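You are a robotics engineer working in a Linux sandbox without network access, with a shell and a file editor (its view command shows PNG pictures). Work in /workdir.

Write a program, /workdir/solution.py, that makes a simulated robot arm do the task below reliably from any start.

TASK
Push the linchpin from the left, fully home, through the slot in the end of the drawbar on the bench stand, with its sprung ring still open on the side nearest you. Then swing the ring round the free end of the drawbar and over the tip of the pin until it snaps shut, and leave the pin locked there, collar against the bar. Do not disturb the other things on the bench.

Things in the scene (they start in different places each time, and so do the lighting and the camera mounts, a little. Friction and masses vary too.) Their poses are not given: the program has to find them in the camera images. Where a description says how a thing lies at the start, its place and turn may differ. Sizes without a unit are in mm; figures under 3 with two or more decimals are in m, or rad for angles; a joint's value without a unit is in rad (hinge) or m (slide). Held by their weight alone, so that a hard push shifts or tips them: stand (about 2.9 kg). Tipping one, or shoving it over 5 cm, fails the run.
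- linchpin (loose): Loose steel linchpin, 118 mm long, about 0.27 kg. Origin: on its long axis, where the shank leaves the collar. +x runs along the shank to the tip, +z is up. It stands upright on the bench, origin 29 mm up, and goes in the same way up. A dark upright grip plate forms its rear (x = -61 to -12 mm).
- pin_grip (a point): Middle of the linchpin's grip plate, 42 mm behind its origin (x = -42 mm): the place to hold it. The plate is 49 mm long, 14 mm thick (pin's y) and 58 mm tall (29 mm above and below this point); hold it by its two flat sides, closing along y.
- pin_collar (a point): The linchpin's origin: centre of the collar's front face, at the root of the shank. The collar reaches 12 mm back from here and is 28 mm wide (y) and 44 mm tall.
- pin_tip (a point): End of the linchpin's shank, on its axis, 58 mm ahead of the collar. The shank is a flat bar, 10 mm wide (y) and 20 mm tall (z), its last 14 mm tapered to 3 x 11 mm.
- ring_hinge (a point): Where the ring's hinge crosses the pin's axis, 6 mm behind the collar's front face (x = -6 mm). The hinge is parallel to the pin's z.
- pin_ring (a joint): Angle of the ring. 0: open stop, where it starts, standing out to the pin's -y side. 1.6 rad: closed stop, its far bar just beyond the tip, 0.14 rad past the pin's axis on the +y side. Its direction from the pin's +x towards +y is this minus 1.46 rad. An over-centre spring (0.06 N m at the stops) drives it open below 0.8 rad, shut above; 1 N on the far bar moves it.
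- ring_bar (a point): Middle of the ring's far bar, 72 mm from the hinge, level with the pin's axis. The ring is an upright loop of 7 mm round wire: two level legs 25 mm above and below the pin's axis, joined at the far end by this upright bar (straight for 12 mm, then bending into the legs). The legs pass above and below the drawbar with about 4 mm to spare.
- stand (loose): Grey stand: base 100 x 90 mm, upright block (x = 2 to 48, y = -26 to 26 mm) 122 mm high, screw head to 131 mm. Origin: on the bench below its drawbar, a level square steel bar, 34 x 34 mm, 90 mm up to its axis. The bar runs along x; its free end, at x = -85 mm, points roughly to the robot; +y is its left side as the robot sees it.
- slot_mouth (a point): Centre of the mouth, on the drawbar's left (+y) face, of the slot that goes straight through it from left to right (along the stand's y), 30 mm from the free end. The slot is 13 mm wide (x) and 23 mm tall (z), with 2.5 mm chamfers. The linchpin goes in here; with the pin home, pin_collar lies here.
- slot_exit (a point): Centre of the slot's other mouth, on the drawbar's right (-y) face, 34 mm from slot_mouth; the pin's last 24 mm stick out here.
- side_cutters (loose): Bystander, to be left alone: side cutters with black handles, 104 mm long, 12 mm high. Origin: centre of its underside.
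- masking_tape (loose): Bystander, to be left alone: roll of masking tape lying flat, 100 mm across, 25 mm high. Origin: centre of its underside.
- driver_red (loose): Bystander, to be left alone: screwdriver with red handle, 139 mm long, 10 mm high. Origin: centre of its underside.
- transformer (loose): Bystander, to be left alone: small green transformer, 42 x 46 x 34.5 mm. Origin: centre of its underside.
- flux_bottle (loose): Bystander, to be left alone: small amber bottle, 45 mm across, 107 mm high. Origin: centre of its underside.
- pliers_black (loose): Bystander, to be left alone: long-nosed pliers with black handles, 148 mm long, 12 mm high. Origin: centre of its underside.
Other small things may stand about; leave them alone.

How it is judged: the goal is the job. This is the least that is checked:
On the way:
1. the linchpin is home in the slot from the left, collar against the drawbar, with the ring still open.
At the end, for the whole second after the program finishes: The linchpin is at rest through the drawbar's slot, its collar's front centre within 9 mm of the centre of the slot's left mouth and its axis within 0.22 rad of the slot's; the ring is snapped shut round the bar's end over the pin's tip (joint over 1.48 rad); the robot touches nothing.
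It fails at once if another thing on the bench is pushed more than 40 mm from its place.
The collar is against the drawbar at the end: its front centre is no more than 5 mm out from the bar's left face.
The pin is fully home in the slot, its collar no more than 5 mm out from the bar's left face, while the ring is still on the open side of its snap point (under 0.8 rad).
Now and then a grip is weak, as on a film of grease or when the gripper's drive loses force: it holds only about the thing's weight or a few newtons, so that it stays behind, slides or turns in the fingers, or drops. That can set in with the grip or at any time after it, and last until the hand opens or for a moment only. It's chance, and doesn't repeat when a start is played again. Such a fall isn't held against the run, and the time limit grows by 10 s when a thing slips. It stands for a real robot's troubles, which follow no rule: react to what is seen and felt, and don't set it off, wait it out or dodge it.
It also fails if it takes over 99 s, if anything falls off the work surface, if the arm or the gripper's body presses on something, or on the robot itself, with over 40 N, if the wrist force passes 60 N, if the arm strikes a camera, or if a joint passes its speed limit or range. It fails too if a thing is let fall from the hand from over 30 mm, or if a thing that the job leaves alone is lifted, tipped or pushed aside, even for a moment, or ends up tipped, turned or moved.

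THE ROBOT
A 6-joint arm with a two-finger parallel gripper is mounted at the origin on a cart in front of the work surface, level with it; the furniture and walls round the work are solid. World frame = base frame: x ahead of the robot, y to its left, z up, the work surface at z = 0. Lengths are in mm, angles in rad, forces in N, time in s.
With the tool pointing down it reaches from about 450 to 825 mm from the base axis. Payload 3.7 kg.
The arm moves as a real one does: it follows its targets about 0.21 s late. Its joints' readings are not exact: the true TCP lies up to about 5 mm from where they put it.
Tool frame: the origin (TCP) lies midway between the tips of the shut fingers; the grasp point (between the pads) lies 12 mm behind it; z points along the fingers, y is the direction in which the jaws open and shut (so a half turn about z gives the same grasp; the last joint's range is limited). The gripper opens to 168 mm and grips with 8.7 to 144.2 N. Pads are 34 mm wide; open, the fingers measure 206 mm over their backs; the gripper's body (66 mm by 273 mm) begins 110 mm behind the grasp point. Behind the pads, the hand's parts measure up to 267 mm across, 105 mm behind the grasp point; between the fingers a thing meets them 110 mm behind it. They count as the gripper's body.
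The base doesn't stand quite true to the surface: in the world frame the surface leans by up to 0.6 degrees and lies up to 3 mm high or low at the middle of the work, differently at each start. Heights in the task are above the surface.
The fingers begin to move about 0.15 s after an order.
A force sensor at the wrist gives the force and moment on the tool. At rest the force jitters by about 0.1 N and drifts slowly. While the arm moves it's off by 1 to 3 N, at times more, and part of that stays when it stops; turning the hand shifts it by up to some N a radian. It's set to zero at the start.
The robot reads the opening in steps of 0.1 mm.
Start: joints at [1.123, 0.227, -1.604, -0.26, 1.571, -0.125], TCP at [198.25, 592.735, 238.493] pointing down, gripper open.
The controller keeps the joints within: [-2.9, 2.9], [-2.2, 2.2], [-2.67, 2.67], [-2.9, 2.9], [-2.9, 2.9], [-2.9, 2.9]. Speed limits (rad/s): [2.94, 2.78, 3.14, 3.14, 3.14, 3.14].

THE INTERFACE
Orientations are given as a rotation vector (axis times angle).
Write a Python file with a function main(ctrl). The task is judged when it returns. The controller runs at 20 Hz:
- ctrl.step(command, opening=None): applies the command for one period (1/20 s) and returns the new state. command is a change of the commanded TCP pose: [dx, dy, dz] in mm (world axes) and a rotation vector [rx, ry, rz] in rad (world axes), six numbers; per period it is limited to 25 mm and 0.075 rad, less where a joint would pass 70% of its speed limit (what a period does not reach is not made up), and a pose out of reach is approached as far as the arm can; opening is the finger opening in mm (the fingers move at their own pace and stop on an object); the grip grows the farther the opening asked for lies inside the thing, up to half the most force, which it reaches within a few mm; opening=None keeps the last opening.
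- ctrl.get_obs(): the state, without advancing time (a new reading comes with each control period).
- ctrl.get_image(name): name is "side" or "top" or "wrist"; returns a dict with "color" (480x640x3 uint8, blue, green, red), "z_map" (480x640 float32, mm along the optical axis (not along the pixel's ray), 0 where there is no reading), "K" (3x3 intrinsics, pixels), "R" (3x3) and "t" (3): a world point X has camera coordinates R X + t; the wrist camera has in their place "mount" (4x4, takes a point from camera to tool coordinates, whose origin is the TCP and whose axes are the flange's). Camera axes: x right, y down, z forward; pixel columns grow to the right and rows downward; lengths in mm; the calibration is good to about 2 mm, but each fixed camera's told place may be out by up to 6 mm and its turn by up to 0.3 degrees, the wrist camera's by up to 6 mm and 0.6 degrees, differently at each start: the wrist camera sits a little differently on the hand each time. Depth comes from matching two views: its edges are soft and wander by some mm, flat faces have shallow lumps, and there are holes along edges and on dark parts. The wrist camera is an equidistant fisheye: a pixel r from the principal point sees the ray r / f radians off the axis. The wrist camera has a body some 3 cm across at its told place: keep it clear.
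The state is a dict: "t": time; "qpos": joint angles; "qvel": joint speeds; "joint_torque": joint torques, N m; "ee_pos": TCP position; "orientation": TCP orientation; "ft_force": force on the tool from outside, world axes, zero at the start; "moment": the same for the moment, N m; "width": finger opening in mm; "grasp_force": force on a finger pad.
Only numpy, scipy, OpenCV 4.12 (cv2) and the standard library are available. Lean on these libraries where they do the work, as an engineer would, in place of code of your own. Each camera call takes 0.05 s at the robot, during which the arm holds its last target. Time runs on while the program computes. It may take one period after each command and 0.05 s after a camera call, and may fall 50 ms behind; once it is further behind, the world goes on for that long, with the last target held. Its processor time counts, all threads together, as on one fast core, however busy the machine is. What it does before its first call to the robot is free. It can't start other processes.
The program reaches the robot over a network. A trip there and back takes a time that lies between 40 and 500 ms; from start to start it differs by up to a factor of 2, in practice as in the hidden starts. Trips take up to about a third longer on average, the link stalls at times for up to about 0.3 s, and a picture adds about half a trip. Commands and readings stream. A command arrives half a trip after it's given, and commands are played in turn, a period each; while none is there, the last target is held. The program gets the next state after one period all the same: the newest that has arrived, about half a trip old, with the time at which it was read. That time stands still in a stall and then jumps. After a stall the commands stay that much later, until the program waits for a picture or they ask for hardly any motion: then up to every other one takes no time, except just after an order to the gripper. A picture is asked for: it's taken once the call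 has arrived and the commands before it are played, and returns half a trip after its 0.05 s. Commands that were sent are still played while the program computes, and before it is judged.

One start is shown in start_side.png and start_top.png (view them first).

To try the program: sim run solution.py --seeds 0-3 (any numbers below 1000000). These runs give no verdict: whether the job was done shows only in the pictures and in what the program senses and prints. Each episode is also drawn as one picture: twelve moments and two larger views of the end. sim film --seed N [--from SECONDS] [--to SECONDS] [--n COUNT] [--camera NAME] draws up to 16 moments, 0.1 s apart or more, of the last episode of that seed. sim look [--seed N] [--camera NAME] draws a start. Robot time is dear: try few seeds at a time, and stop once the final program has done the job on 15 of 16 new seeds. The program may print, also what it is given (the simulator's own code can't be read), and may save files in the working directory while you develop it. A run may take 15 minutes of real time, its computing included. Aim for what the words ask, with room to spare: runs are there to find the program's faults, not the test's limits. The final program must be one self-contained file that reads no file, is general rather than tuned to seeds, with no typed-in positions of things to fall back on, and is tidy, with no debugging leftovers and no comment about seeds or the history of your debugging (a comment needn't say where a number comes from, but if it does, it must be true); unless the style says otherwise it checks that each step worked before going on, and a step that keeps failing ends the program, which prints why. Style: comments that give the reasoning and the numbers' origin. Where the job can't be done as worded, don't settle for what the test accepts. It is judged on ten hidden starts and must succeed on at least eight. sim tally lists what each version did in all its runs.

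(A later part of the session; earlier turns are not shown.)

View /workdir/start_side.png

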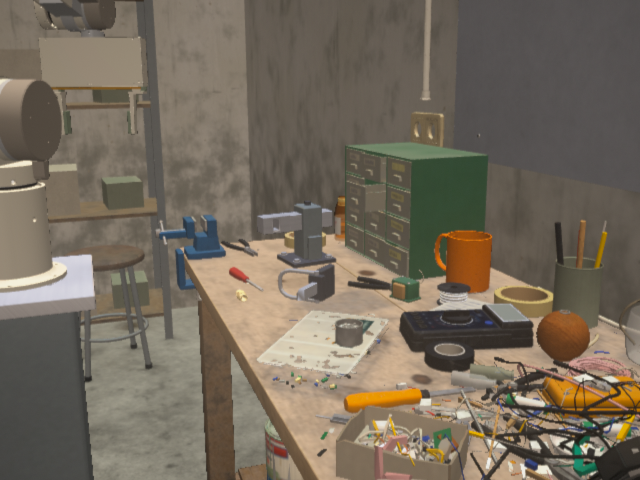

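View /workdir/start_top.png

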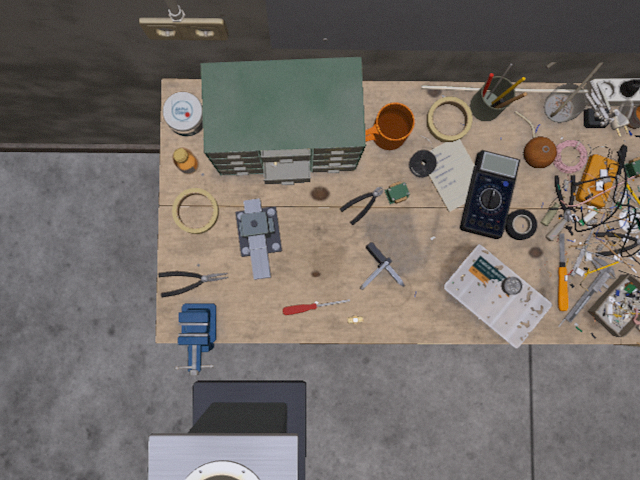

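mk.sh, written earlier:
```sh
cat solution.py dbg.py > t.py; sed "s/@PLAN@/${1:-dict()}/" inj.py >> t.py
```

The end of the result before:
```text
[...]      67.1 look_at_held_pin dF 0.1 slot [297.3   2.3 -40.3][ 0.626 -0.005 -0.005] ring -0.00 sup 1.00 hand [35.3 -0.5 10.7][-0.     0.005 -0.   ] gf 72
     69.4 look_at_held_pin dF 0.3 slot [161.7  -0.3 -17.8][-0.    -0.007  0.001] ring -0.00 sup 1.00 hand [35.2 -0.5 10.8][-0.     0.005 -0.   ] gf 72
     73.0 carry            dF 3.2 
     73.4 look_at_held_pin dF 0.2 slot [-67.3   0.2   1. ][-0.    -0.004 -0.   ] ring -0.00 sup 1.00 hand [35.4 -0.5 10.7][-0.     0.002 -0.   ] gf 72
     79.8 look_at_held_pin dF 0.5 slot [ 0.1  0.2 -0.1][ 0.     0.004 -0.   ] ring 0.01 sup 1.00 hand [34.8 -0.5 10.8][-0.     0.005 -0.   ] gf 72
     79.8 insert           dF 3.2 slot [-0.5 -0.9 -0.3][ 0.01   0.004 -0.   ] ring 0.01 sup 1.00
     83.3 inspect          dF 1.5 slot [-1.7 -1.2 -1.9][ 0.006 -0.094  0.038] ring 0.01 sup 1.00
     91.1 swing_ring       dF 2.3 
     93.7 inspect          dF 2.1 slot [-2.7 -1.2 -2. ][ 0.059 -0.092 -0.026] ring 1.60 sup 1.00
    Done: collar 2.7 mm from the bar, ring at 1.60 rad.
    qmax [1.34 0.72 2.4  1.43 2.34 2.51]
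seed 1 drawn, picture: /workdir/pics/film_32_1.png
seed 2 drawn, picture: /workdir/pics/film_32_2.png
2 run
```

```bash
cd /workdir; sh mk.sh; cat >> t.py <<'E'
_ins=Job.insert
def ins(s):
    _ins(s); s.arm.move(s.arm.target@pose((-6 if ID[0]%2 else -14,0,0)),speed=20)
Job.insert=ins
E
sim run t.py --seeds 20,21
```

View /workdir/pics/film_32_2.png

```bash
cd /workdir; sed -n '/^# ---------------------------------------------------------------* job/,$p' solution.py | head -c 29500
```

```text
seed 20: ran (95.1 s, 2.62 s of it while the program computed)
  peaks (forces smoothed over 0.04 s; joint_speed as a share of its limit): {'wrist_N': 7.36, 'joint_speed': 0.48}
  printed:
      5.4 survey           dF 5.0 id 188910 stand [602.4 -74.8   2. ][-0.003 -0.014  0.001] mount [ 0.77  1.27 -3.08] lean 0.000
      9.4 find_pin         dF 2.7 [ 489.6 -334.7   31.8][2.67  0.02  0.011] ring -0.00 sup 1.00
     14.2 pick             dF 3.9 
     14.7 look_at_held_pin dF 0.3 slot [279.1 -57.2 -38.5][-1.984  0.01   0.006] ring -0.00 sup 1.00 hand [35.2  0.2 10.6][-0.     0.023  0.   ] gf 72
     18.7 look_at_held_pin dF 0.1 slot [161.9   0.4 -18.7][-0.     0.019 -0.014] ring -0.00 sup 1.00 hand [35.1  0.1 10.7][-0.     0.021  0.   ] gf 72
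     22.4 carry            dF 3.8 
     22.9 look_at_held_pin dF 0.2 slot [-67.1   0.1   0.5][-0.    -0.001 -0.   ] ring -0.00 sup 1.00 hand [35.1  0.2 10.6][-0.     0.022  0.   ] gf 72
     29.7 look_at_held_pin dF 0.8 slot [ 0.9  0.1 -0.2][0.    0.002 0.   ] ring -0.00 sup 1.00 hand [35.1  0.2 10.6][-0.     0.023  0.   ] gf 72
     29.7 insert           dF 2.8 slot [-0.7 -1.2 -0.9][0.023 0.004 0.   ] ring -0.00 sup 1.00
     35.3 inspect          dF 1.3 slot [-5.  -4.4 -2.5][-0.082 -0.122 -0.04 ] ring -0.14 sup 0.38
    At 35 s: the pin is no longer seen in the slot.
     38.4 find_pin         dF 2.1 [545.  -43.4  87.4][-1.581 -0.123  0.046] ring 0.01 sup 1.00
     38.4 recover          dF 1.9 
     48.8 push_home        dF 7.0 
     50.7 inspect          dF 1.6 slot [-17.1   2.   -3.6][-0.072 -0.117  0.039] ring 0.09 sup 0.86
     58.6 push_home        dF 7.2 
     60.5 inspect          dF 1.7 slot [-10.9   2.5  -2.8][-0.149 -0.099  0.056] ring 0.06 sup 1.00
     69.6 push_home        dF 7.7 
     71.5 inspect          dF 1.6 slot [-4.   0.6 -2. ][-0.059 -0.097  0.041] ring -0.00 sup 1.00
     79.6 swing_ring       dF 2.1 
     82.5 inspect          dF 3.6 slot [-4.2  0.4 -2.1][-0.014 -0.092 -0.001] ring 1.61 sup 1.00
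     91.3 push_home        dF 4.4 
     93.2 inspect          dF 1.3 slot [-2.6  0.1 -2.2][-0.032 -0.096 -0.015] ring 1.60 sup 1.00
    Done: collar 2.6 mm from the bar, ring at 1.60 rad.
    qmax [1.12 0.59 2.37 0.89 1.58 2.84]
seed 21: ran (56.07 s, 0.97 s of it while the program computed)
  peaks (forces smoothed over 0.04 s; joint_speed as a share of its limit): {'wrist_N': 5.0, 'joint_speed': 0.49}
  printed:
      5.2 survey           dF 3.1 id 198973 stand [ 556.1 -170.9    3. ][-0.217  0.009 -0.006] mount [-1.23  1.39 -1.83] lean 0.000
     10.4 find_pin         dF 2.4 [ 526.2 -357.6   33.6][2.143 0.001 0.005] ring -0.00 sup 1.00
     14.7 pick             dF 6.5 
     15.1 look_at_held_pin dF 0.3 slot [205.5  66.8 -40.4][-2.39   0.004 -0.011] ring -0.00 sup 1.00 hand [34.4  0.1 12. ][0.    0.003 0.   ] gf 72
     19.9 look_at_held_pin dF 0.2 slot [161.2  -0.  -18.1][0.    0.01  0.009] ring -0.00 sup 1.00 hand [34.2  0.  12. ][ 0.     0.005 -0.   ] gf 72
     23.1 carry            dF 3.0 
     23.5 look_at_held_pin dF 0.2 slot [-66.5   0.1   0.3][-0.    -0.004  0.   ] ring -0.01 sup 1.00 hand [34.8  0.  11.9][0.    0.002 0.   ] gf 72
     29.8 look_at_held_pin dF 0.4 slot [ 0.1 -0.2 -0.2][ 0.     0.004 -0.   ] ring -0.00 sup 1.00 hand [34.1  0.1 12. ][0.    0.005 0.   ] gf 72
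     29.8 insert           dF 2.7 slot [-0.5 -0.8 -0.5][ 0.003  0.004 -0.001] ring -0.00 sup 1.00
     34.2 inspect          dF 2.1 slot [-6.1 -2.  -2.3][ 0.002 -0.096  0.035] ring -0.00 sup 1.00
     42.6 push_home        dF 4.6 
     44.3 inspect          dF 1.5 slot [-1.9 -1.4 -2. ][-0.004 -0.098  0.032] ring -0.01 sup 1.00
     52.0 swing_ring       dF 2.2 
     54.5 inspect          dF 2.1 slot [-2.5 -1.3 -2. ][ 0.041 -0.093 -0.03 ] ring 1.62 sup 1.00
    Done: collar 2.5 mm from the bar, ring at 1.62 rad.
    qmax [1.12 0.67 2.44 0.87 1.57 2.84]
seed 20 drawn, picture: /workdir/pics/film_34_20.png
seed 21 drawn, picture: /workdir/pics/film_34_21.png
2 run
```

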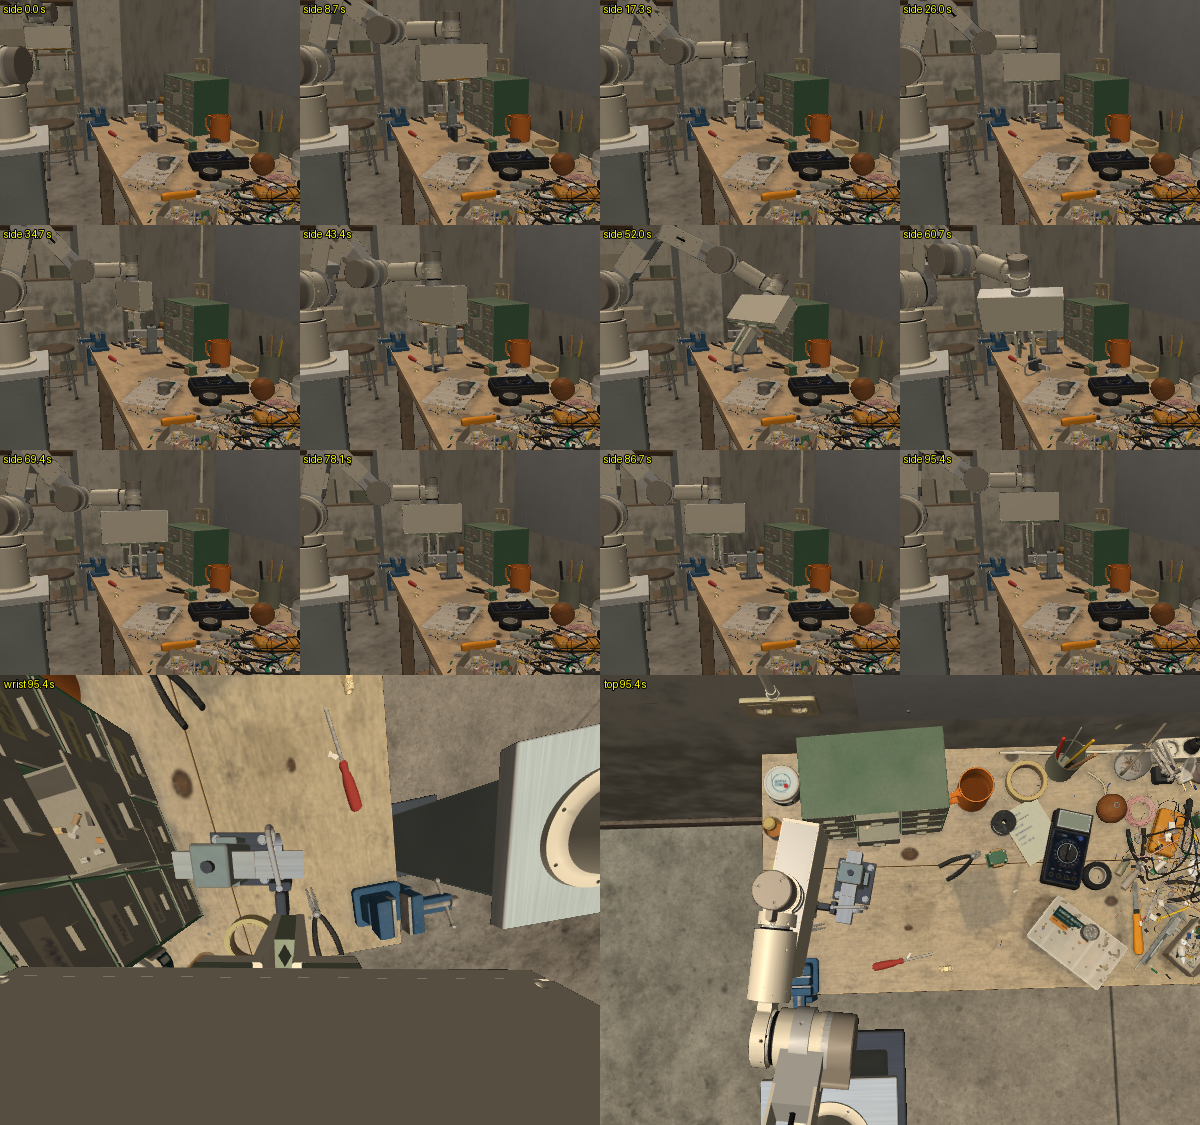

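```text
# ----------------------------------------------------------------------- job

# The hand in the pin's frame.  7 mm ahead of pin_grip brings it nearer the centre of mass and
# leaves 6 mm to the collar; 12 mm below the axis puts the grasp point on the axis.
GRIP = pose((-35, 0, -12))
OPENING = 34.0              # 10 mm to spare on either side of the plate, narrow for the clutter
STANDOFF = PIN_TIP + 6      # collar to bar while lining up: the tip is 6 mm short of the slot
PAD_CENTRE = np.array([0, 0, 20.0])     # middle of the pads' overlap with the plate, in the hand's frame
LIGHT_GRIP = 13.93          # about 2.5 N on the 14 mm plate, at the measured 38 N per mm
GOOD_SUPPORT = 0.75


def hand_points(opening):
    """Points that fill fingers, body, wrist camera (from its told mount) and wrist.

    The body's top and the wrist's size are generous estimates from pictures.
    """
    side = opening / 2 + FINGER
    return np.vstack([grid((-PAD_HALF, -side, 0), (PAD_HALF, side, BODY_HEIGHT), 17),
                      grid((*np.negative(BODY_HALF), BODY_HEIGHT), (*BODY_HALF, 250), 23),
                      grid((70, -35, 195), (110, 5, 240), 23),
                      grid((-50, -50, 250), (50, 50, 370), 50)])


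def merit(pin):
    return pin.support > GOOD_SUPPORT, pin.hits


class Job:
    def __init__(self, ctrl):
        self.arm = Arm(ctrl)
        self.map = None         # obstacles, the pin left out
        self.stand = None       # pose of the stand
        self.pin = None         # the pin as last seen
        self.in_hand = None     # pose of the pin in the hand's frame, while it is held
        self.thickness = 0.0    # of the part that is held
        self.as_gripped = None  # in_hand at the moment of gripping
        self.pressed = False    # whether the pin has been pushed home since the ring was last moved
        self.lean = 0.0         # roll that keeps the hand off the furniture behind the stand

    # ---- knowing where things are

    def survey(self):
        """Find stand and pin from above, then measure the stand from close by."""
        arm = self.arm
        arm.step(opening=OPENING)
        stand_tops = np.vstack([grid((*low[:2], high[2]), high, 2) for low, high in (BASE, BAR, BLOCK)])
        upright = pose((0, 0, PIN_AXIS_HEIGHT))
        for _ in range(3):
            self.map = HeightMap(top_cloud(arm.ctrl.get_image("top")))
            stand_misfit, rough = self.map.match(stand_tops, np.arange(-0.7, 0.71, 0.05))
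            pin_misfit, pin = self.map.match(apply(upright, pin_points(0, 2)), np.arange(-np.pi, np.pi, 0.1))
            if max(stand_misfit, pin_misfit) < 0.4:      # true matches measure about 0.1 to 0.2
                break
        else:
            raise GiveUp("the top camera does not show both the stand and the linchpin")
        self.map.erase(apply(pin, pin_points(0, 3)), 16)

        # By way of a point on the arc round the base: a straight line would pass too near it.
        above = pose(apply(rough, (-80, 75, 155)), yaw_of(rough @ HOME))
        middle = (arm.target[:2, 3] + above[:2, 3]) / 2
        via = pose((*middle * 550 / norm(middle), arm.target[2, 3]), (yaw_of(arm.target) + yaw_of(above)) / 2)
        arm.move(via, above, speed=330)
        arm.mount_shift = -arm.look().mount_error()
        view = arm.look()
        self.stand = view.stand(rough)

        # The stand, seen by both cameras, ties the top camera's map to the arm.
        shift = self.stand[:3, 3] - rough[:3, 3]
        self.map.origin += shift[:2]
        self.map.bench[2] += shift[2]
        self.pin = Pin(pose(shift) @ pin @ upright, 0.0)
        self.map.merge(view, norm(view.points - self.pin.pose[:3, 3], axis=1) > 100)

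        # The hand's long body points at the furniture behind the stand.  If it comes within 8 mm,
        # roll it away; the slot's play allows the shank about 0.15 rad, of which half is used at most.
        x, y, z = apply(inv(self.stand @ HOME @ pose((-STANDOFF, 0, 0)) @ GRIP), view.things).T
        beside = (x > -BODY_HALF[0] - 5) & (x < BODY_HALF[0] + STANDOFF) & (y > 0) & (z > BODY_HEIGHT - 5)
        if beside.sum() > 50:
            self.lean = np.clip((BODY_HALF[1] + 8 - np.percentile(y[beside], 3)) / BODY_HEIGHT, 0, 0.07)

    def add_to_map(self, view):
        local = apply(inv(self.pin.pose), view.points)
        others = norm(local, axis=1) > 95
        others[~others] = pin_distance(local[~others], self.pin.ring) > 12
        self.map.merge(view, others)

    def in_slot_frame(self, T):
        """A pin pose relative to the seated one: x is minus the gap at the collar."""
        return inv(self.stand @ HOME) @ T

    def gap(self):
        return -self.in_slot_frame(self.pin.pose)[0, 3]

    def pin_in_slot(self):
        x, y, z = apply(self.in_slot_frame(self.pin.pose), (PIN_TIP, 0, 0))
        return 3 < x < PIN_TIP + 5 and abs(y) < 9 and abs(z) < 13

    def holding(self):
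        return abs(self.arm.state["width"] - self.thickness) < 0.25 * self.thickness + 1

    def grip_failing(self):
        return not self.holding() or self.arm.state["grasp_force"] < 25      # a sound grip reads 72 N

    def look_at_held_pin(self):
        """Measure the pin in the fingers.  It can only slide or turn in the pads' plane."""
        view = self.arm.look()
        if not self.holding():
            raise StepFailed("the pin has left the fingers")
        pads = pose(PAD_CENTRE)
        best = None
        for pitch in (0, 0.3, 0.6, 0.9, 1.2, -0.3):
            guess = view.hand @ pads @ pose(pitch=pitch) @ inv(pads) @ self.in_hand
            pin = view.pin(guess, self.stand, self.pin.ring, free=(0, 1, 2, 4))
            if best is None or pin.hits > best.hits:
                best = pin
            if best.support > 0.9:
                break
        if best.hits < 100:                      # by hits, since a hanging pin hides its own shank
            raise StepFailed("the pin cannot be made out in the fingers")
        self.pin, self.in_hand = best, inv(view.hand) @ best.pose
        return view

    def check_grip(self, allowance=1.0):
        """A small slip is made up for by the hand's pose; a larger one needs a new grip."""
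        slip = inv(self.as_gripped) @ self.in_hand
        if self.grip_failing():
            raise StepFailed("the grip has lost its force")
        size = max(abs(angles(slip)[1]) / 0.1, norm(slip[:3, 3]) / 6)        # in units of 0.1 rad or 6 mm
        if size > allowance or self.pin.support < GOOD_SUPPORT:
            raise StepFailed("the pin has slipped in the fingers")
        if self.pin.ring > RING_SNAP:
            raise StepFailed("the ring has snapped shut too early")

    # ---- getting about

    def room(self, hand, opening=OPENING):
        return self.map.clearance(apply(hand, hand_points(opening))).min()

    def travel(self, goal, guard=None, settle=True, speed=250):
        """Up, straight across with 12 mm to spare under hand and pin, and down to the goal."""
        arm = self.arm
        points = hand_points(arm.state["width"])
        if self.in_hand is not None:
            points = np.vstack([points, apply(self.in_hand, pin_points(self.pin.ring, 10))])
        start = arm.target
        swept = np.array([apply(raised(T, -T[2, 3]), points) for T in trajectory((start, goal), 200)])
        height = 12 - self.map.clearance(swept).min()
        rise, drop = (max(0, height - T[2, 3]) for T in (start, goal))
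        legs = [raised(start, rise)] if rise > 3 else []
        legs += [raised(goal, drop), goal] if drop > 3 else [goal]
        return arm.move(*legs, speed=speed, pause=0.25, guard=guard, settle=settle, back_up=False)

    # ---- the pin on the bench

    def search(self, view):
        """The best fit to what is new on the bench, for each way in which the pin can lie."""
        best = view.pin(self.pin.pose, self.stand, self.pin.ring, gates=(20, 10, 5, 2.5))
        if best.support > 0.9:
            return best
        new = view.things[self.map.clearance(view.things, margin=1) > 4]
        scene = HeightMap(view.points)
        # A ring that points up is too thin to match well: go by what is no taller than the plate.
        scene.height = np.maximum(scene.highest(new[new[:, 2] < 66], view.bench), 0)
        matches = []
        for ring, lie in ((0, pose()), (0, ON_SIDE), (0, pose(roll=np.pi)), (RING_SHUT, pose()), (RING_SHUT, ON_SIDE)):
            lie = raised(lie, PIN_AXIS_HEIGHT)
            solid = apply(lie, pin_points(ring, 2))
            for half_turn in (0, np.pi):         # front and back look much alike
                misfit, T = scene.match(solid[solid[:, 2] < 60], half_turn + np.arange(0, np.pi, 0.15),
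                                        near=(view.camera[:3, 3], 220))
                matches.append((misfit, T @ lie, ring))
        matches.sort(key=lambda match: match[0])
        fits = [view.pin(T, self.stand, ring, among=new) for misfit, T, ring in matches[:6] if misfit < 0.95]
        best = max([best] + fits, key=merit)
        # Propped on something, it matches none of those well, and the fit may stick beside it
        # or one plate's thickness above it.
        for shift in ((0, 13, 0), (12, 0, 0), (-12, 0, 0), (0, 13, 0)):
            if best.support < GOOD_SUPPORT and best.hits > 200:
                again = view.pin(best.pose @ pose(shift), self.stand, gates=(25, 12, 5, 2.5), among=new)
                best = max(best, again, key=merit)
        return best

    def find_pin(self):
        """Look where the pin was last seen; failing that, from higher up and on both sides of the stand."""
        x, y, z = apply(self.pin.pose, GRIP[:3, 3])
        if z < 25 and self.pin.pose[2, 2] > 0.9:         # upright on the bench: be ready to grip
            lookouts = [within_wrist_range(pose((x, y, 100), yaw_of(self.pin.pose)))]
        else:
            lookouts = [within_wrist_range(pose((*self.pin.pose[:2, 3], 150), angles(self.arm.target)[0]))
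                        @ pose((-60, 0, 0))]
        others = [pose(apply(self.stand, (-80, side, 170)), yaw_of(self.stand @ HOME)) for side in (170, -30, -170)]
        lookouts += sorted(others, key=lambda T: abs(apply(T, (90, 0, 0))[1] - y))   # the camera is 90 mm ahead
        for lookout in lookouts:
            self.travel(lookout)
            view = self.arm.look()
            self.pin = self.search(view)
            if self.pin.support > GOOD_SUPPORT:
                self.add_to_map(view)
                return
        raise GiveUp("the linchpin is nowhere to be seen")

    def take(self, grasp, thickness):
        """Come in along the fingers and close them on a part of the pin."""
        arm = self.arm
        arm.step(opening=max(OPENING, thickness + 20))
        self.travel(grasp @ pose((0, 0, 55)), settle=False)
        if not arm.move(grasp, speed=70, guard=arm.force_guard(12)):
            raise StepFailed("the fingers met something on the way down")
        arm.grip(0)
        self.thickness = thickness
        if not self.holding():
            raise StepFailed("the fingers did not close on the pin")
        self.in_hand = inv(grasp) @ self.pin.pose

    def pick(self, backwards=False):
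        """Grip the plate, with the camera over the tip unless `backwards`, and lift it a little."""
        grasp = pose(apply(self.pin.pose, GRIP[:3, 3]), yaw_of(self.pin.pose) + np.pi * backwards)
        grasp = within_wrist_range(grasp)
        # Grip higher up the plate if a tool lies under the fingers or the stand under the hand.
        grasp = raised(grasp, np.clip(6 - self.room(grasp), 0, 14))
        self.take(grasp, 14)
        # The pads have squared the pin up and centred it.
        self.in_hand = self.as_gripped = pose(self.in_hand[:3, 3] * (1, 0, 1), np.pi * backwards)
        self.arm.move(raised(grasp, 20), speed=60)

    def free_spot(self, grasps, elbow_room, turns=(0.1 - WRIST_RANGE, WRIST_RANGE - 0.1), radii=(460, 740)):
        """Pose for the upright pin on the nearest bare patch of bench.

        There must be room for the hand in each of `grasps`, and nothing tall within `elbow_room`
        on the ring's side.  `turns` bounds the pin's direction from the arm's plane, `radii` its
        distance from the base.
        """
        footprint = np.unique(pin_points(self.pin.ring, 8) * (1, 1, 0), axis=0) - (0, 0, PIN_AXIS_HEIGHT)
        hands = np.vstack([apply(grasp, hand_points(OPENING)) for grasp in grasps]
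                          + [grid((-75, -elbow_room, 20), (75, 50, 20), 14)])
        edge = cv2.dilate(np.uint8(self.map.unknown), None, iterations=5)    # 15 mm from the bench's edge
        here = self.pin.pose
        shifts = grid((-300, -400, 0), (300, 400, 0), 12)
        shifts[:, 2] = shifts[:, :2] @ self.map.bench[:2]
        least, best = np.inf, None
        for turn in np.linspace(-np.pi, np.pi, 25):
            spot = raised(on_plane(self.map.bench, *here[:2, 3], yaw_of(here) + turn), PIN_AXIS_HEIGHT)
            radius = norm((spot[:3, 3] + shifts)[:, :2], axis=1)
            direction = wrap(yaw_of(spot) - base_angle(*(apply(spot, GRIP[:3, 3]) + shifts).T[:2]))
            near = shifts[(radii[0] < radius) & (radius < radii[1]) & (turns[0] < direction)
                          & (direction < turns[1]) & (norm(shifts, axis=1) < least)][:, None]
            feet = apply(spot, footprint) + near
            clutter = -self.map.clearance(feet, margin=3).min(axis=1)
            # Bare bench reads up to about 3 mm in the wrist pictures; the flattest tool is 10 mm high.
            cost = norm(near[:, 0], axis=1) + 50 * abs(turn) + 60 * np.maximum(clutter - 3, 0)
            cost[(clutter > 7) | self.map.lookup(edge, feet).any(axis=1)] = np.inf
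            for i in np.argsort(cost):
                if cost[i] >= least:
                    break
                # The fingertips may come close to flat things; the rest of the hand keeps 18 mm off.
                p = apply(spot, hands) + near[i]
                if min(self.map.clearance(p).min(), self.map.clearance(p[p[:, 2] > 45], margin=6).min()) > 2:
                    least, best = cost[i], pose(near[i, 0]) @ spot
        if best is None:
            raise GiveUp("there is no free place to put the linchpin down")
        return best

    def pin_height(self, T, bench):
        """Height over the bench of the lowest point of a pin at T."""
        p = apply(T, pin_points(self.pin.ring, 10))
        return (p[:, 2] - p[:, :2] @ bench[:2] - bench[2]).min()

    def bring(self, goal, speed=250):
        if not self.travel(goal, lambda: not self.holding(), speed=speed):
            raise StepFailed("the pin has left the fingers")

    def put_down(self):
        """Stand the pin, held by its plate and perhaps drooping, on the bench and let go."""
        arm = self.arm
        to_tip = pose((PIN_TIP, 0, 0))
        plumb = pose(arm.target[:3, 3], yaw_of(arm.target))
        now = plumb @ self.in_hand
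        if self.pin_height(now, self.map.bench) > 6:     # else it is down already
            spot = self.free_spot((GRIP, raised(to_tip, 40)), 80)    # the hand is over a hanging pin's tip
            shift = pose((spot @ to_tip)[:3, 3], yaw_of(spot) - yaw_of(now)) @ pose(-(now @ to_tip)[:3, 3])
            self.bring(raised(shift @ plumb, 10 - self.pin_height(shift @ now, self.map.bench)))
        # Held backwards, the pin is hidden by the hand.
        view = self.look_at_held_pin() if self.in_hand[1, 1] > 0 else arm.look()
        now = arm.target @ self.in_hand
        pads = apply(inv(self.in_hand), PAD_CENTRE)
        # Touch down.  A pin that droops over 0.4 rad lands on its tip: then lower the pads in an
        # arc about the tip, holding lightly so that it pivots.  The last few mm it settles by itself.
        path, found = [], np.arctan2(-now[2, 0], now[2, 2])
        for droop in np.linspace(found, min(found, 0.4), 10):
            T = pose((now @ to_tip)[:3, 3], yaw_of(now), droop) @ inv(to_tip)
            T = raised(T, -self.pin_height(T, view.bench))
            hand = pose(apply(T, pads) - PAD_CENTRE, yaw_of(arm.target))
            path.append(raised(hand, max(0, 8 + view.bench @ (*hand[:2, 3], 1) - hand[2, 3])))
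        settled = raised(on_plane(view.bench, *T[:2, 3], yaw_of(now)), PIN_AXIS_HEIGHT)
        self.pin = self.pin._replace(pose=settled)
        arm.move(path[0], speed=25, guard=arm.force_guard(8))
        if found > 0.4:
            for _ in range(6):  # the fingers follow an order 0.15 s late
                arm.step(opening=LIGHT_GRIP)
            arm.move(*path[1:], speed=35, guard=arm.force_guard(15))
        arm.grip(16.5)          # loose, but near enough to keep the settling pin upright
        self.release()

    def stand_up(self):
        """Right a fallen pin, which comes to rest on its side with the open ring pointing up.

        The hand pinches the ring leaning 45 degrees to one side and swings over to
        45 degrees on the other; the spring holds the pin's weight on the hinge.  By the
        fitted link lengths the arm can do that if the pin points away from the base,
        480 to 620 mm out.  A pin that lies otherwise is first moved, still on its side.
        """
        ring = ring_frame(self.pin.ring)
        pinch = ring @ pose((RING_REACH, 0, 0), pitch=np.pi / 4) @ pose((0, 0, -12))
        spot = self.free_spot((GRIP, pinch, ON_SIDE @ pinch), 200, turns=(-0.45, 0.1), radii=(490, 610))
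        away = inv(spot) @ self.pin.pose
        if norm(away[:2, 3]) < 25 and abs(yaw_of(away)) < 0.3 and self.room(self.pin.pose @ pinch) > 3:
            self.take(self.pin.pose @ pinch, 2 * WIRE)
        else:
            # From above, across the wire or across both legs, wherever the hand has room.
            spot, options = spot @ ON_SIDE, []
            for turn in range(4):
                reach, thickness = (38, 2 * (RING_LEG + WIRE)) if turn % 2 else (54, 2 * WIRE)
                grip = ring @ pose((reach, 0, 0), pitch=np.pi / 2) @ pose(yaw=turn * np.pi / 2)
                wrist = np.array([wrist_turn(T) for T in (self.arm.target, self.pin.pose @ grip, spot @ grip)])
                if abs(wrist[1:]).max() < WRIST_RANGE and self.room(self.pin.pose @ grip, thickness + 20) > 0:
                    options.append((abs(np.diff(wrist)).sum(), self.pin.pose @ grip, thickness))
            if not options:
                raise GiveUp("the linchpin has fallen where the hand cannot get at it")
            self.take(*min(options, key=lambda option: option[0])[1:])
        goal = spot @ inv(self.in_hand)
        self.arm.move(raised(self.arm.target, 25), speed=50, settle=False)
        self.bring(raised(goal, 12), speed=180)
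        self.arm.move(raised(goal, 1), speed=20, guard=self.arm.force_guard(5))
        self.pin = self.pin._replace(pose=goal @ self.in_hand)
        self.release()

    # ---- into the slot

    def carry(self):
        """Low over the bench to the bar's right side, turning on the way, then over the bar.

        Staying low keeps a fall harmless for as long as possible.  The way round
        the bar's end would be lower still, but swings the ring into the vice.
        """
        self.look_at_held_pin()
        self.check_grip()
        if apply(inv(self.stand), self.pin.pose[:3, 3])[1] < 0:      # after a slip it may be on the left already
            staging = pose(apply(self.stand, (SLOT_MOUTH[0], -110, 60)), yaw_of(self.stand @ HOME))
            if not self.travel(staging, self.grip_failing):
                raise StepFailed("the grip failed on the way to the stand")
            view = self.look_at_held_pin()
            self.check_grip()                    # a drooping pin would catch on the bar
            self.add_to_map(view)
        if not self.travel(self.hand_for_gap(STANDOFF + 3), self.grip_failing):
            raise StepFailed("the grip failed on the way over the bar")

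    def hand_for_gap(self, gap):
        """The hand pose that puts the held pin on the slot's axis, `gap` short of home."""
        return self.stand @ HOME @ pose((-gap, 0, 0), roll=self.lean) @ inv(self.in_hand)

    def insert(self):
        """Look, correct, push; the last 2 mm slowly, until the collar is felt."""
        arm = self.arm
        seated = False
        for _ in range(6):
            view = self.look_at_held_pin()
            self.stand = view.stand(self.stand)
            # The arm rests up to a millimetre off its target: aim off by as much.
            aim = arm.target @ inv(view.hand)
            if not self.pin_in_slot():
                # This near the slot, leaning the hand is less of a risk than the way back.
                self.check_grip(3.0 if self.room(self.hand_for_gap(STANDOFF)) > 0 else 1.0)
                self.in_hand = inv(view.hand) @ view.sharpen_shank(self.pin.pose)
                tip = apply(self.in_slot_frame(view.hand @ self.in_hand), (PIN_TIP, 0, 0))
                lined_up = norm(tip[1:]) < 2.5   # a correction this small needs no second look
                arm.move(aim @ self.hand_for_gap(STANDOFF - 1), speed=30, settle=not lined_up)
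                if not lined_up:
                    continue
            elif self.gap() < 1.5 and seated:
                return
            # A true push reads under 2 N; about 14 N tip the stand (28 N x 45 mm / 90 mm).
            blocked = arm.force_guard(5)

            def must_stop():
                # Once the slot carries the pin, a weak grip does little harm: the pads push on the collar.
                depth = self.in_slot_frame(arm.hand @ self.in_hand)[0, 3] + PIN_TIP
                return blocked() or (self.grip_failing() if depth < 8 else not self.holding())

            if self.gap() > 4 and not arm.move(aim @ self.hand_for_gap(2), speed=20, guard=must_stop):
                print(f"At {arm.state['t']:.0f} s: stopped on the way into the slot.")
                arm.move(arm.target @ pose((-6, 0, 0)), speed=30)
                continue
            # Up to 1 mm past home.  A weak grip slides before any force builds up; the picture decides.
            arm.move(aim @ self.hand_for_gap(-1), speed=2.5, guard=arm.force_guard(3))
            seated = True
        raise StepFailed("the pin would not go home")

    def release(self):
        """Let go and rise until the fingertips clear the plate, which they overlap by 41 mm."""
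        self.arm.grip(max(OPENING, self.thickness + 20))
        self.in_hand, self.thickness = None, 0.0
        self.arm.move(self.arm.target @ pose((0, 0, 55)), speed=120, settle=False)

    # ---- the pin in the slot

    def over_slot(self):
        """Hand pose with the fingertips 14 mm above the seated pin and all of it in view."""
        return self.stand @ HOME @ pose((-55, -12, 43))

    def inspect(self):
        self.arm.move(self.over_slot(), speed=200)
        view = self.arm.look()
        self.stand = view.stand(self.stand)
        self.pin = max((view.pin(self.pin.pose, self.stand, ring) for ring in (0, RING_SHUT)),
                       key=lambda pin: pin.support)
        if self.pin.support < GOOD_SUPPORT or not self.pin_in_slot():
            raise StepFailed("the pin is no longer seen in the slot")

    def push_home(self):
        """Press the plate's rear edge with the shut fingers."""
        arm = self.arm

        def behind(gap):
            return self.stand @ HOME @ pose((PIN_REAR - PAD_HALF - gap, 0, -12), roll=self.lean)

        self.pressed = True
        start, lift = behind(self.gap() + 7), 55
        arm.step(opening=0)
        arm.move(raised(start, lift))
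        free = arm.move(start, speed=50, guard=arm.force_guard(7))
        if free and arm.move(behind(4), speed=12, guard=arm.force_guard(7)):
            arm.move(behind(-1.5), speed=3, guard=arm.force_guard(7))
        back = arm.target @ pose((-5, 0, 0))
        arm.move(back, raised(back, lift), speed=60, settle=False)

    def swing_ring(self):
        """Sweep the ring past its snap point with the flat front of the shut fingers.

        The hand turns with the ring about the hinge.  Its inner side runs 60 mm
        from the hinge, between the bar's far corner (50 mm) and the ring's far
        bar (72 mm).  Up to the snap point this push also holds the pin home.
        """
        arm = self.arm

        def pusher(ring):
            T = self.stand @ HOME @ ring_frame(ring) @ pose((60 + FINGER, -PAD_HALF - WIRE, -10), np.pi / 2)
            # Near the base the elbow runs out of range (at about 375 mm, by the fitted
            # link lengths): lean the wrist, some 330 mm up, outwards.
            radius = norm(T[:2, 3])
            outward = np.array([-T[1, 3], T[0, 3], 0]) / radius * max(0, 395 - radius) / 330
            T[:3, :3] = Rotation.from_rotvec(outward).as_matrix() @ T[:3, :3]
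            return T

        self.pressed = False
        # 0.2 rad behind the ring leaves 12 mm for coming down; at 1.25 the fingers are still 12 mm off the tip.
        arc = [pusher(ring) for ring in np.linspace(min(self.pin.ring, 1.0) - 0.2, 1.25, 15)]
        arm.step(opening=0)
        arm.move(raised(arc[0], 53), speed=200)
        if arm.move(arc[0], speed=70, guard=arm.force_guard(9)):
            arm.move(*arc[1:], speed=55, guard=arm.force_guard(9))
        # The bar's corner is behind the fingers, so they leave outwards.
        back = arm.target @ pose((-2, -5, 0))
        arm.move(back, raised(back, 55), speed=120, settle=False)

    # ---- all together

    def recover(self):
        """After a failed step: get the hand empty and find the pin again."""
        arm = self.arm
        if self.in_hand is not None:
            try:
                self.look_at_held_pin()
                if self.pin_in_slot() and self.gap() < 20:   # deep enough to stay and be pushed home
                    self.release()
                else:
                    if self.pin_in_slot():
                        out = (self.stand @ HOME)[:3, 0] * (self.gap() - STANDOFF)
                        arm.move(pose(out) @ arm.target, speed=25, guard=arm.force_guard(12))
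                        self.look_at_held_pin()
                    self.put_down()
            except StepFailed:
                if self.holding():
                    raise
                self.pin = self.pin._replace(pose=arm.last_held @ self.in_hand)
                self.release()
        else:
            self.release()
        self.find_pin()

    def advance(self):
        """Do the step that the scene calls for.  Returns True when the job is done."""
        if self.pin_in_slot():
            # Let go, the pin sags about 0.1 rad in the slot's play: with the collar's lower
            # part on the bar, its centre is then 2 to 3 mm out.  5 mm are allowed.
            if self.gap() > (4.0 if self.pressed else 3.0):
                self.push_home()
            elif self.pin.ring < 1.5:
                self.swing_ring()
            else:
                return True
            self.inspect()
        elif self.pin.ring > RING_SNAP:
            raise GiveUp("the ring has snapped shut with the linchpin outside the slot")
        elif self.pin.pose[2, 1] < -0.7:         # the ring's side is up
            self.stand_up()
            self.find_pin()
        elif self.pin.pose[2, 2] < 0.9:
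            raise GiveUp("the linchpin lies in a way from which it cannot be righted")
        elif abs(wrist_turn(self.pin.pose @ GRIP)) > WRIST_RANGE + 0.08:     # the pads square up the rest
            # The wrist cannot bring the camera over the tip: first turn the pin, held the other way round.
            self.pick(backwards=True)
            self.put_down()
            self.find_pin()
        else:
            self.pick()
            self.carry()
            self.insert()
            self.release()
            self.inspect()
        return False

    def run(self):
        self.survey()
        self.find_pin()
        for _ in range(10):     # a clean run takes three rounds
            try:
                if self.advance():
                    print(f"Done: collar {self.gap():.1f} mm from the bar, ring at {self.pin.ring:.2f} rad.")
                    return
            except StepFailed as why:
                print(f"At {self.arm.state['t']:.0f} s: {why}.")
                self.recover()
        raise GiveUp("the steps keep failing")


def main(ctrl):
    cv2.setNumThreads(1)        # processor time counts for all threads together
    try:
        Job(ctrl).run()
    except (GiveUp, StepFailed) as why:
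        print(f"Giving up: {why}.")
```

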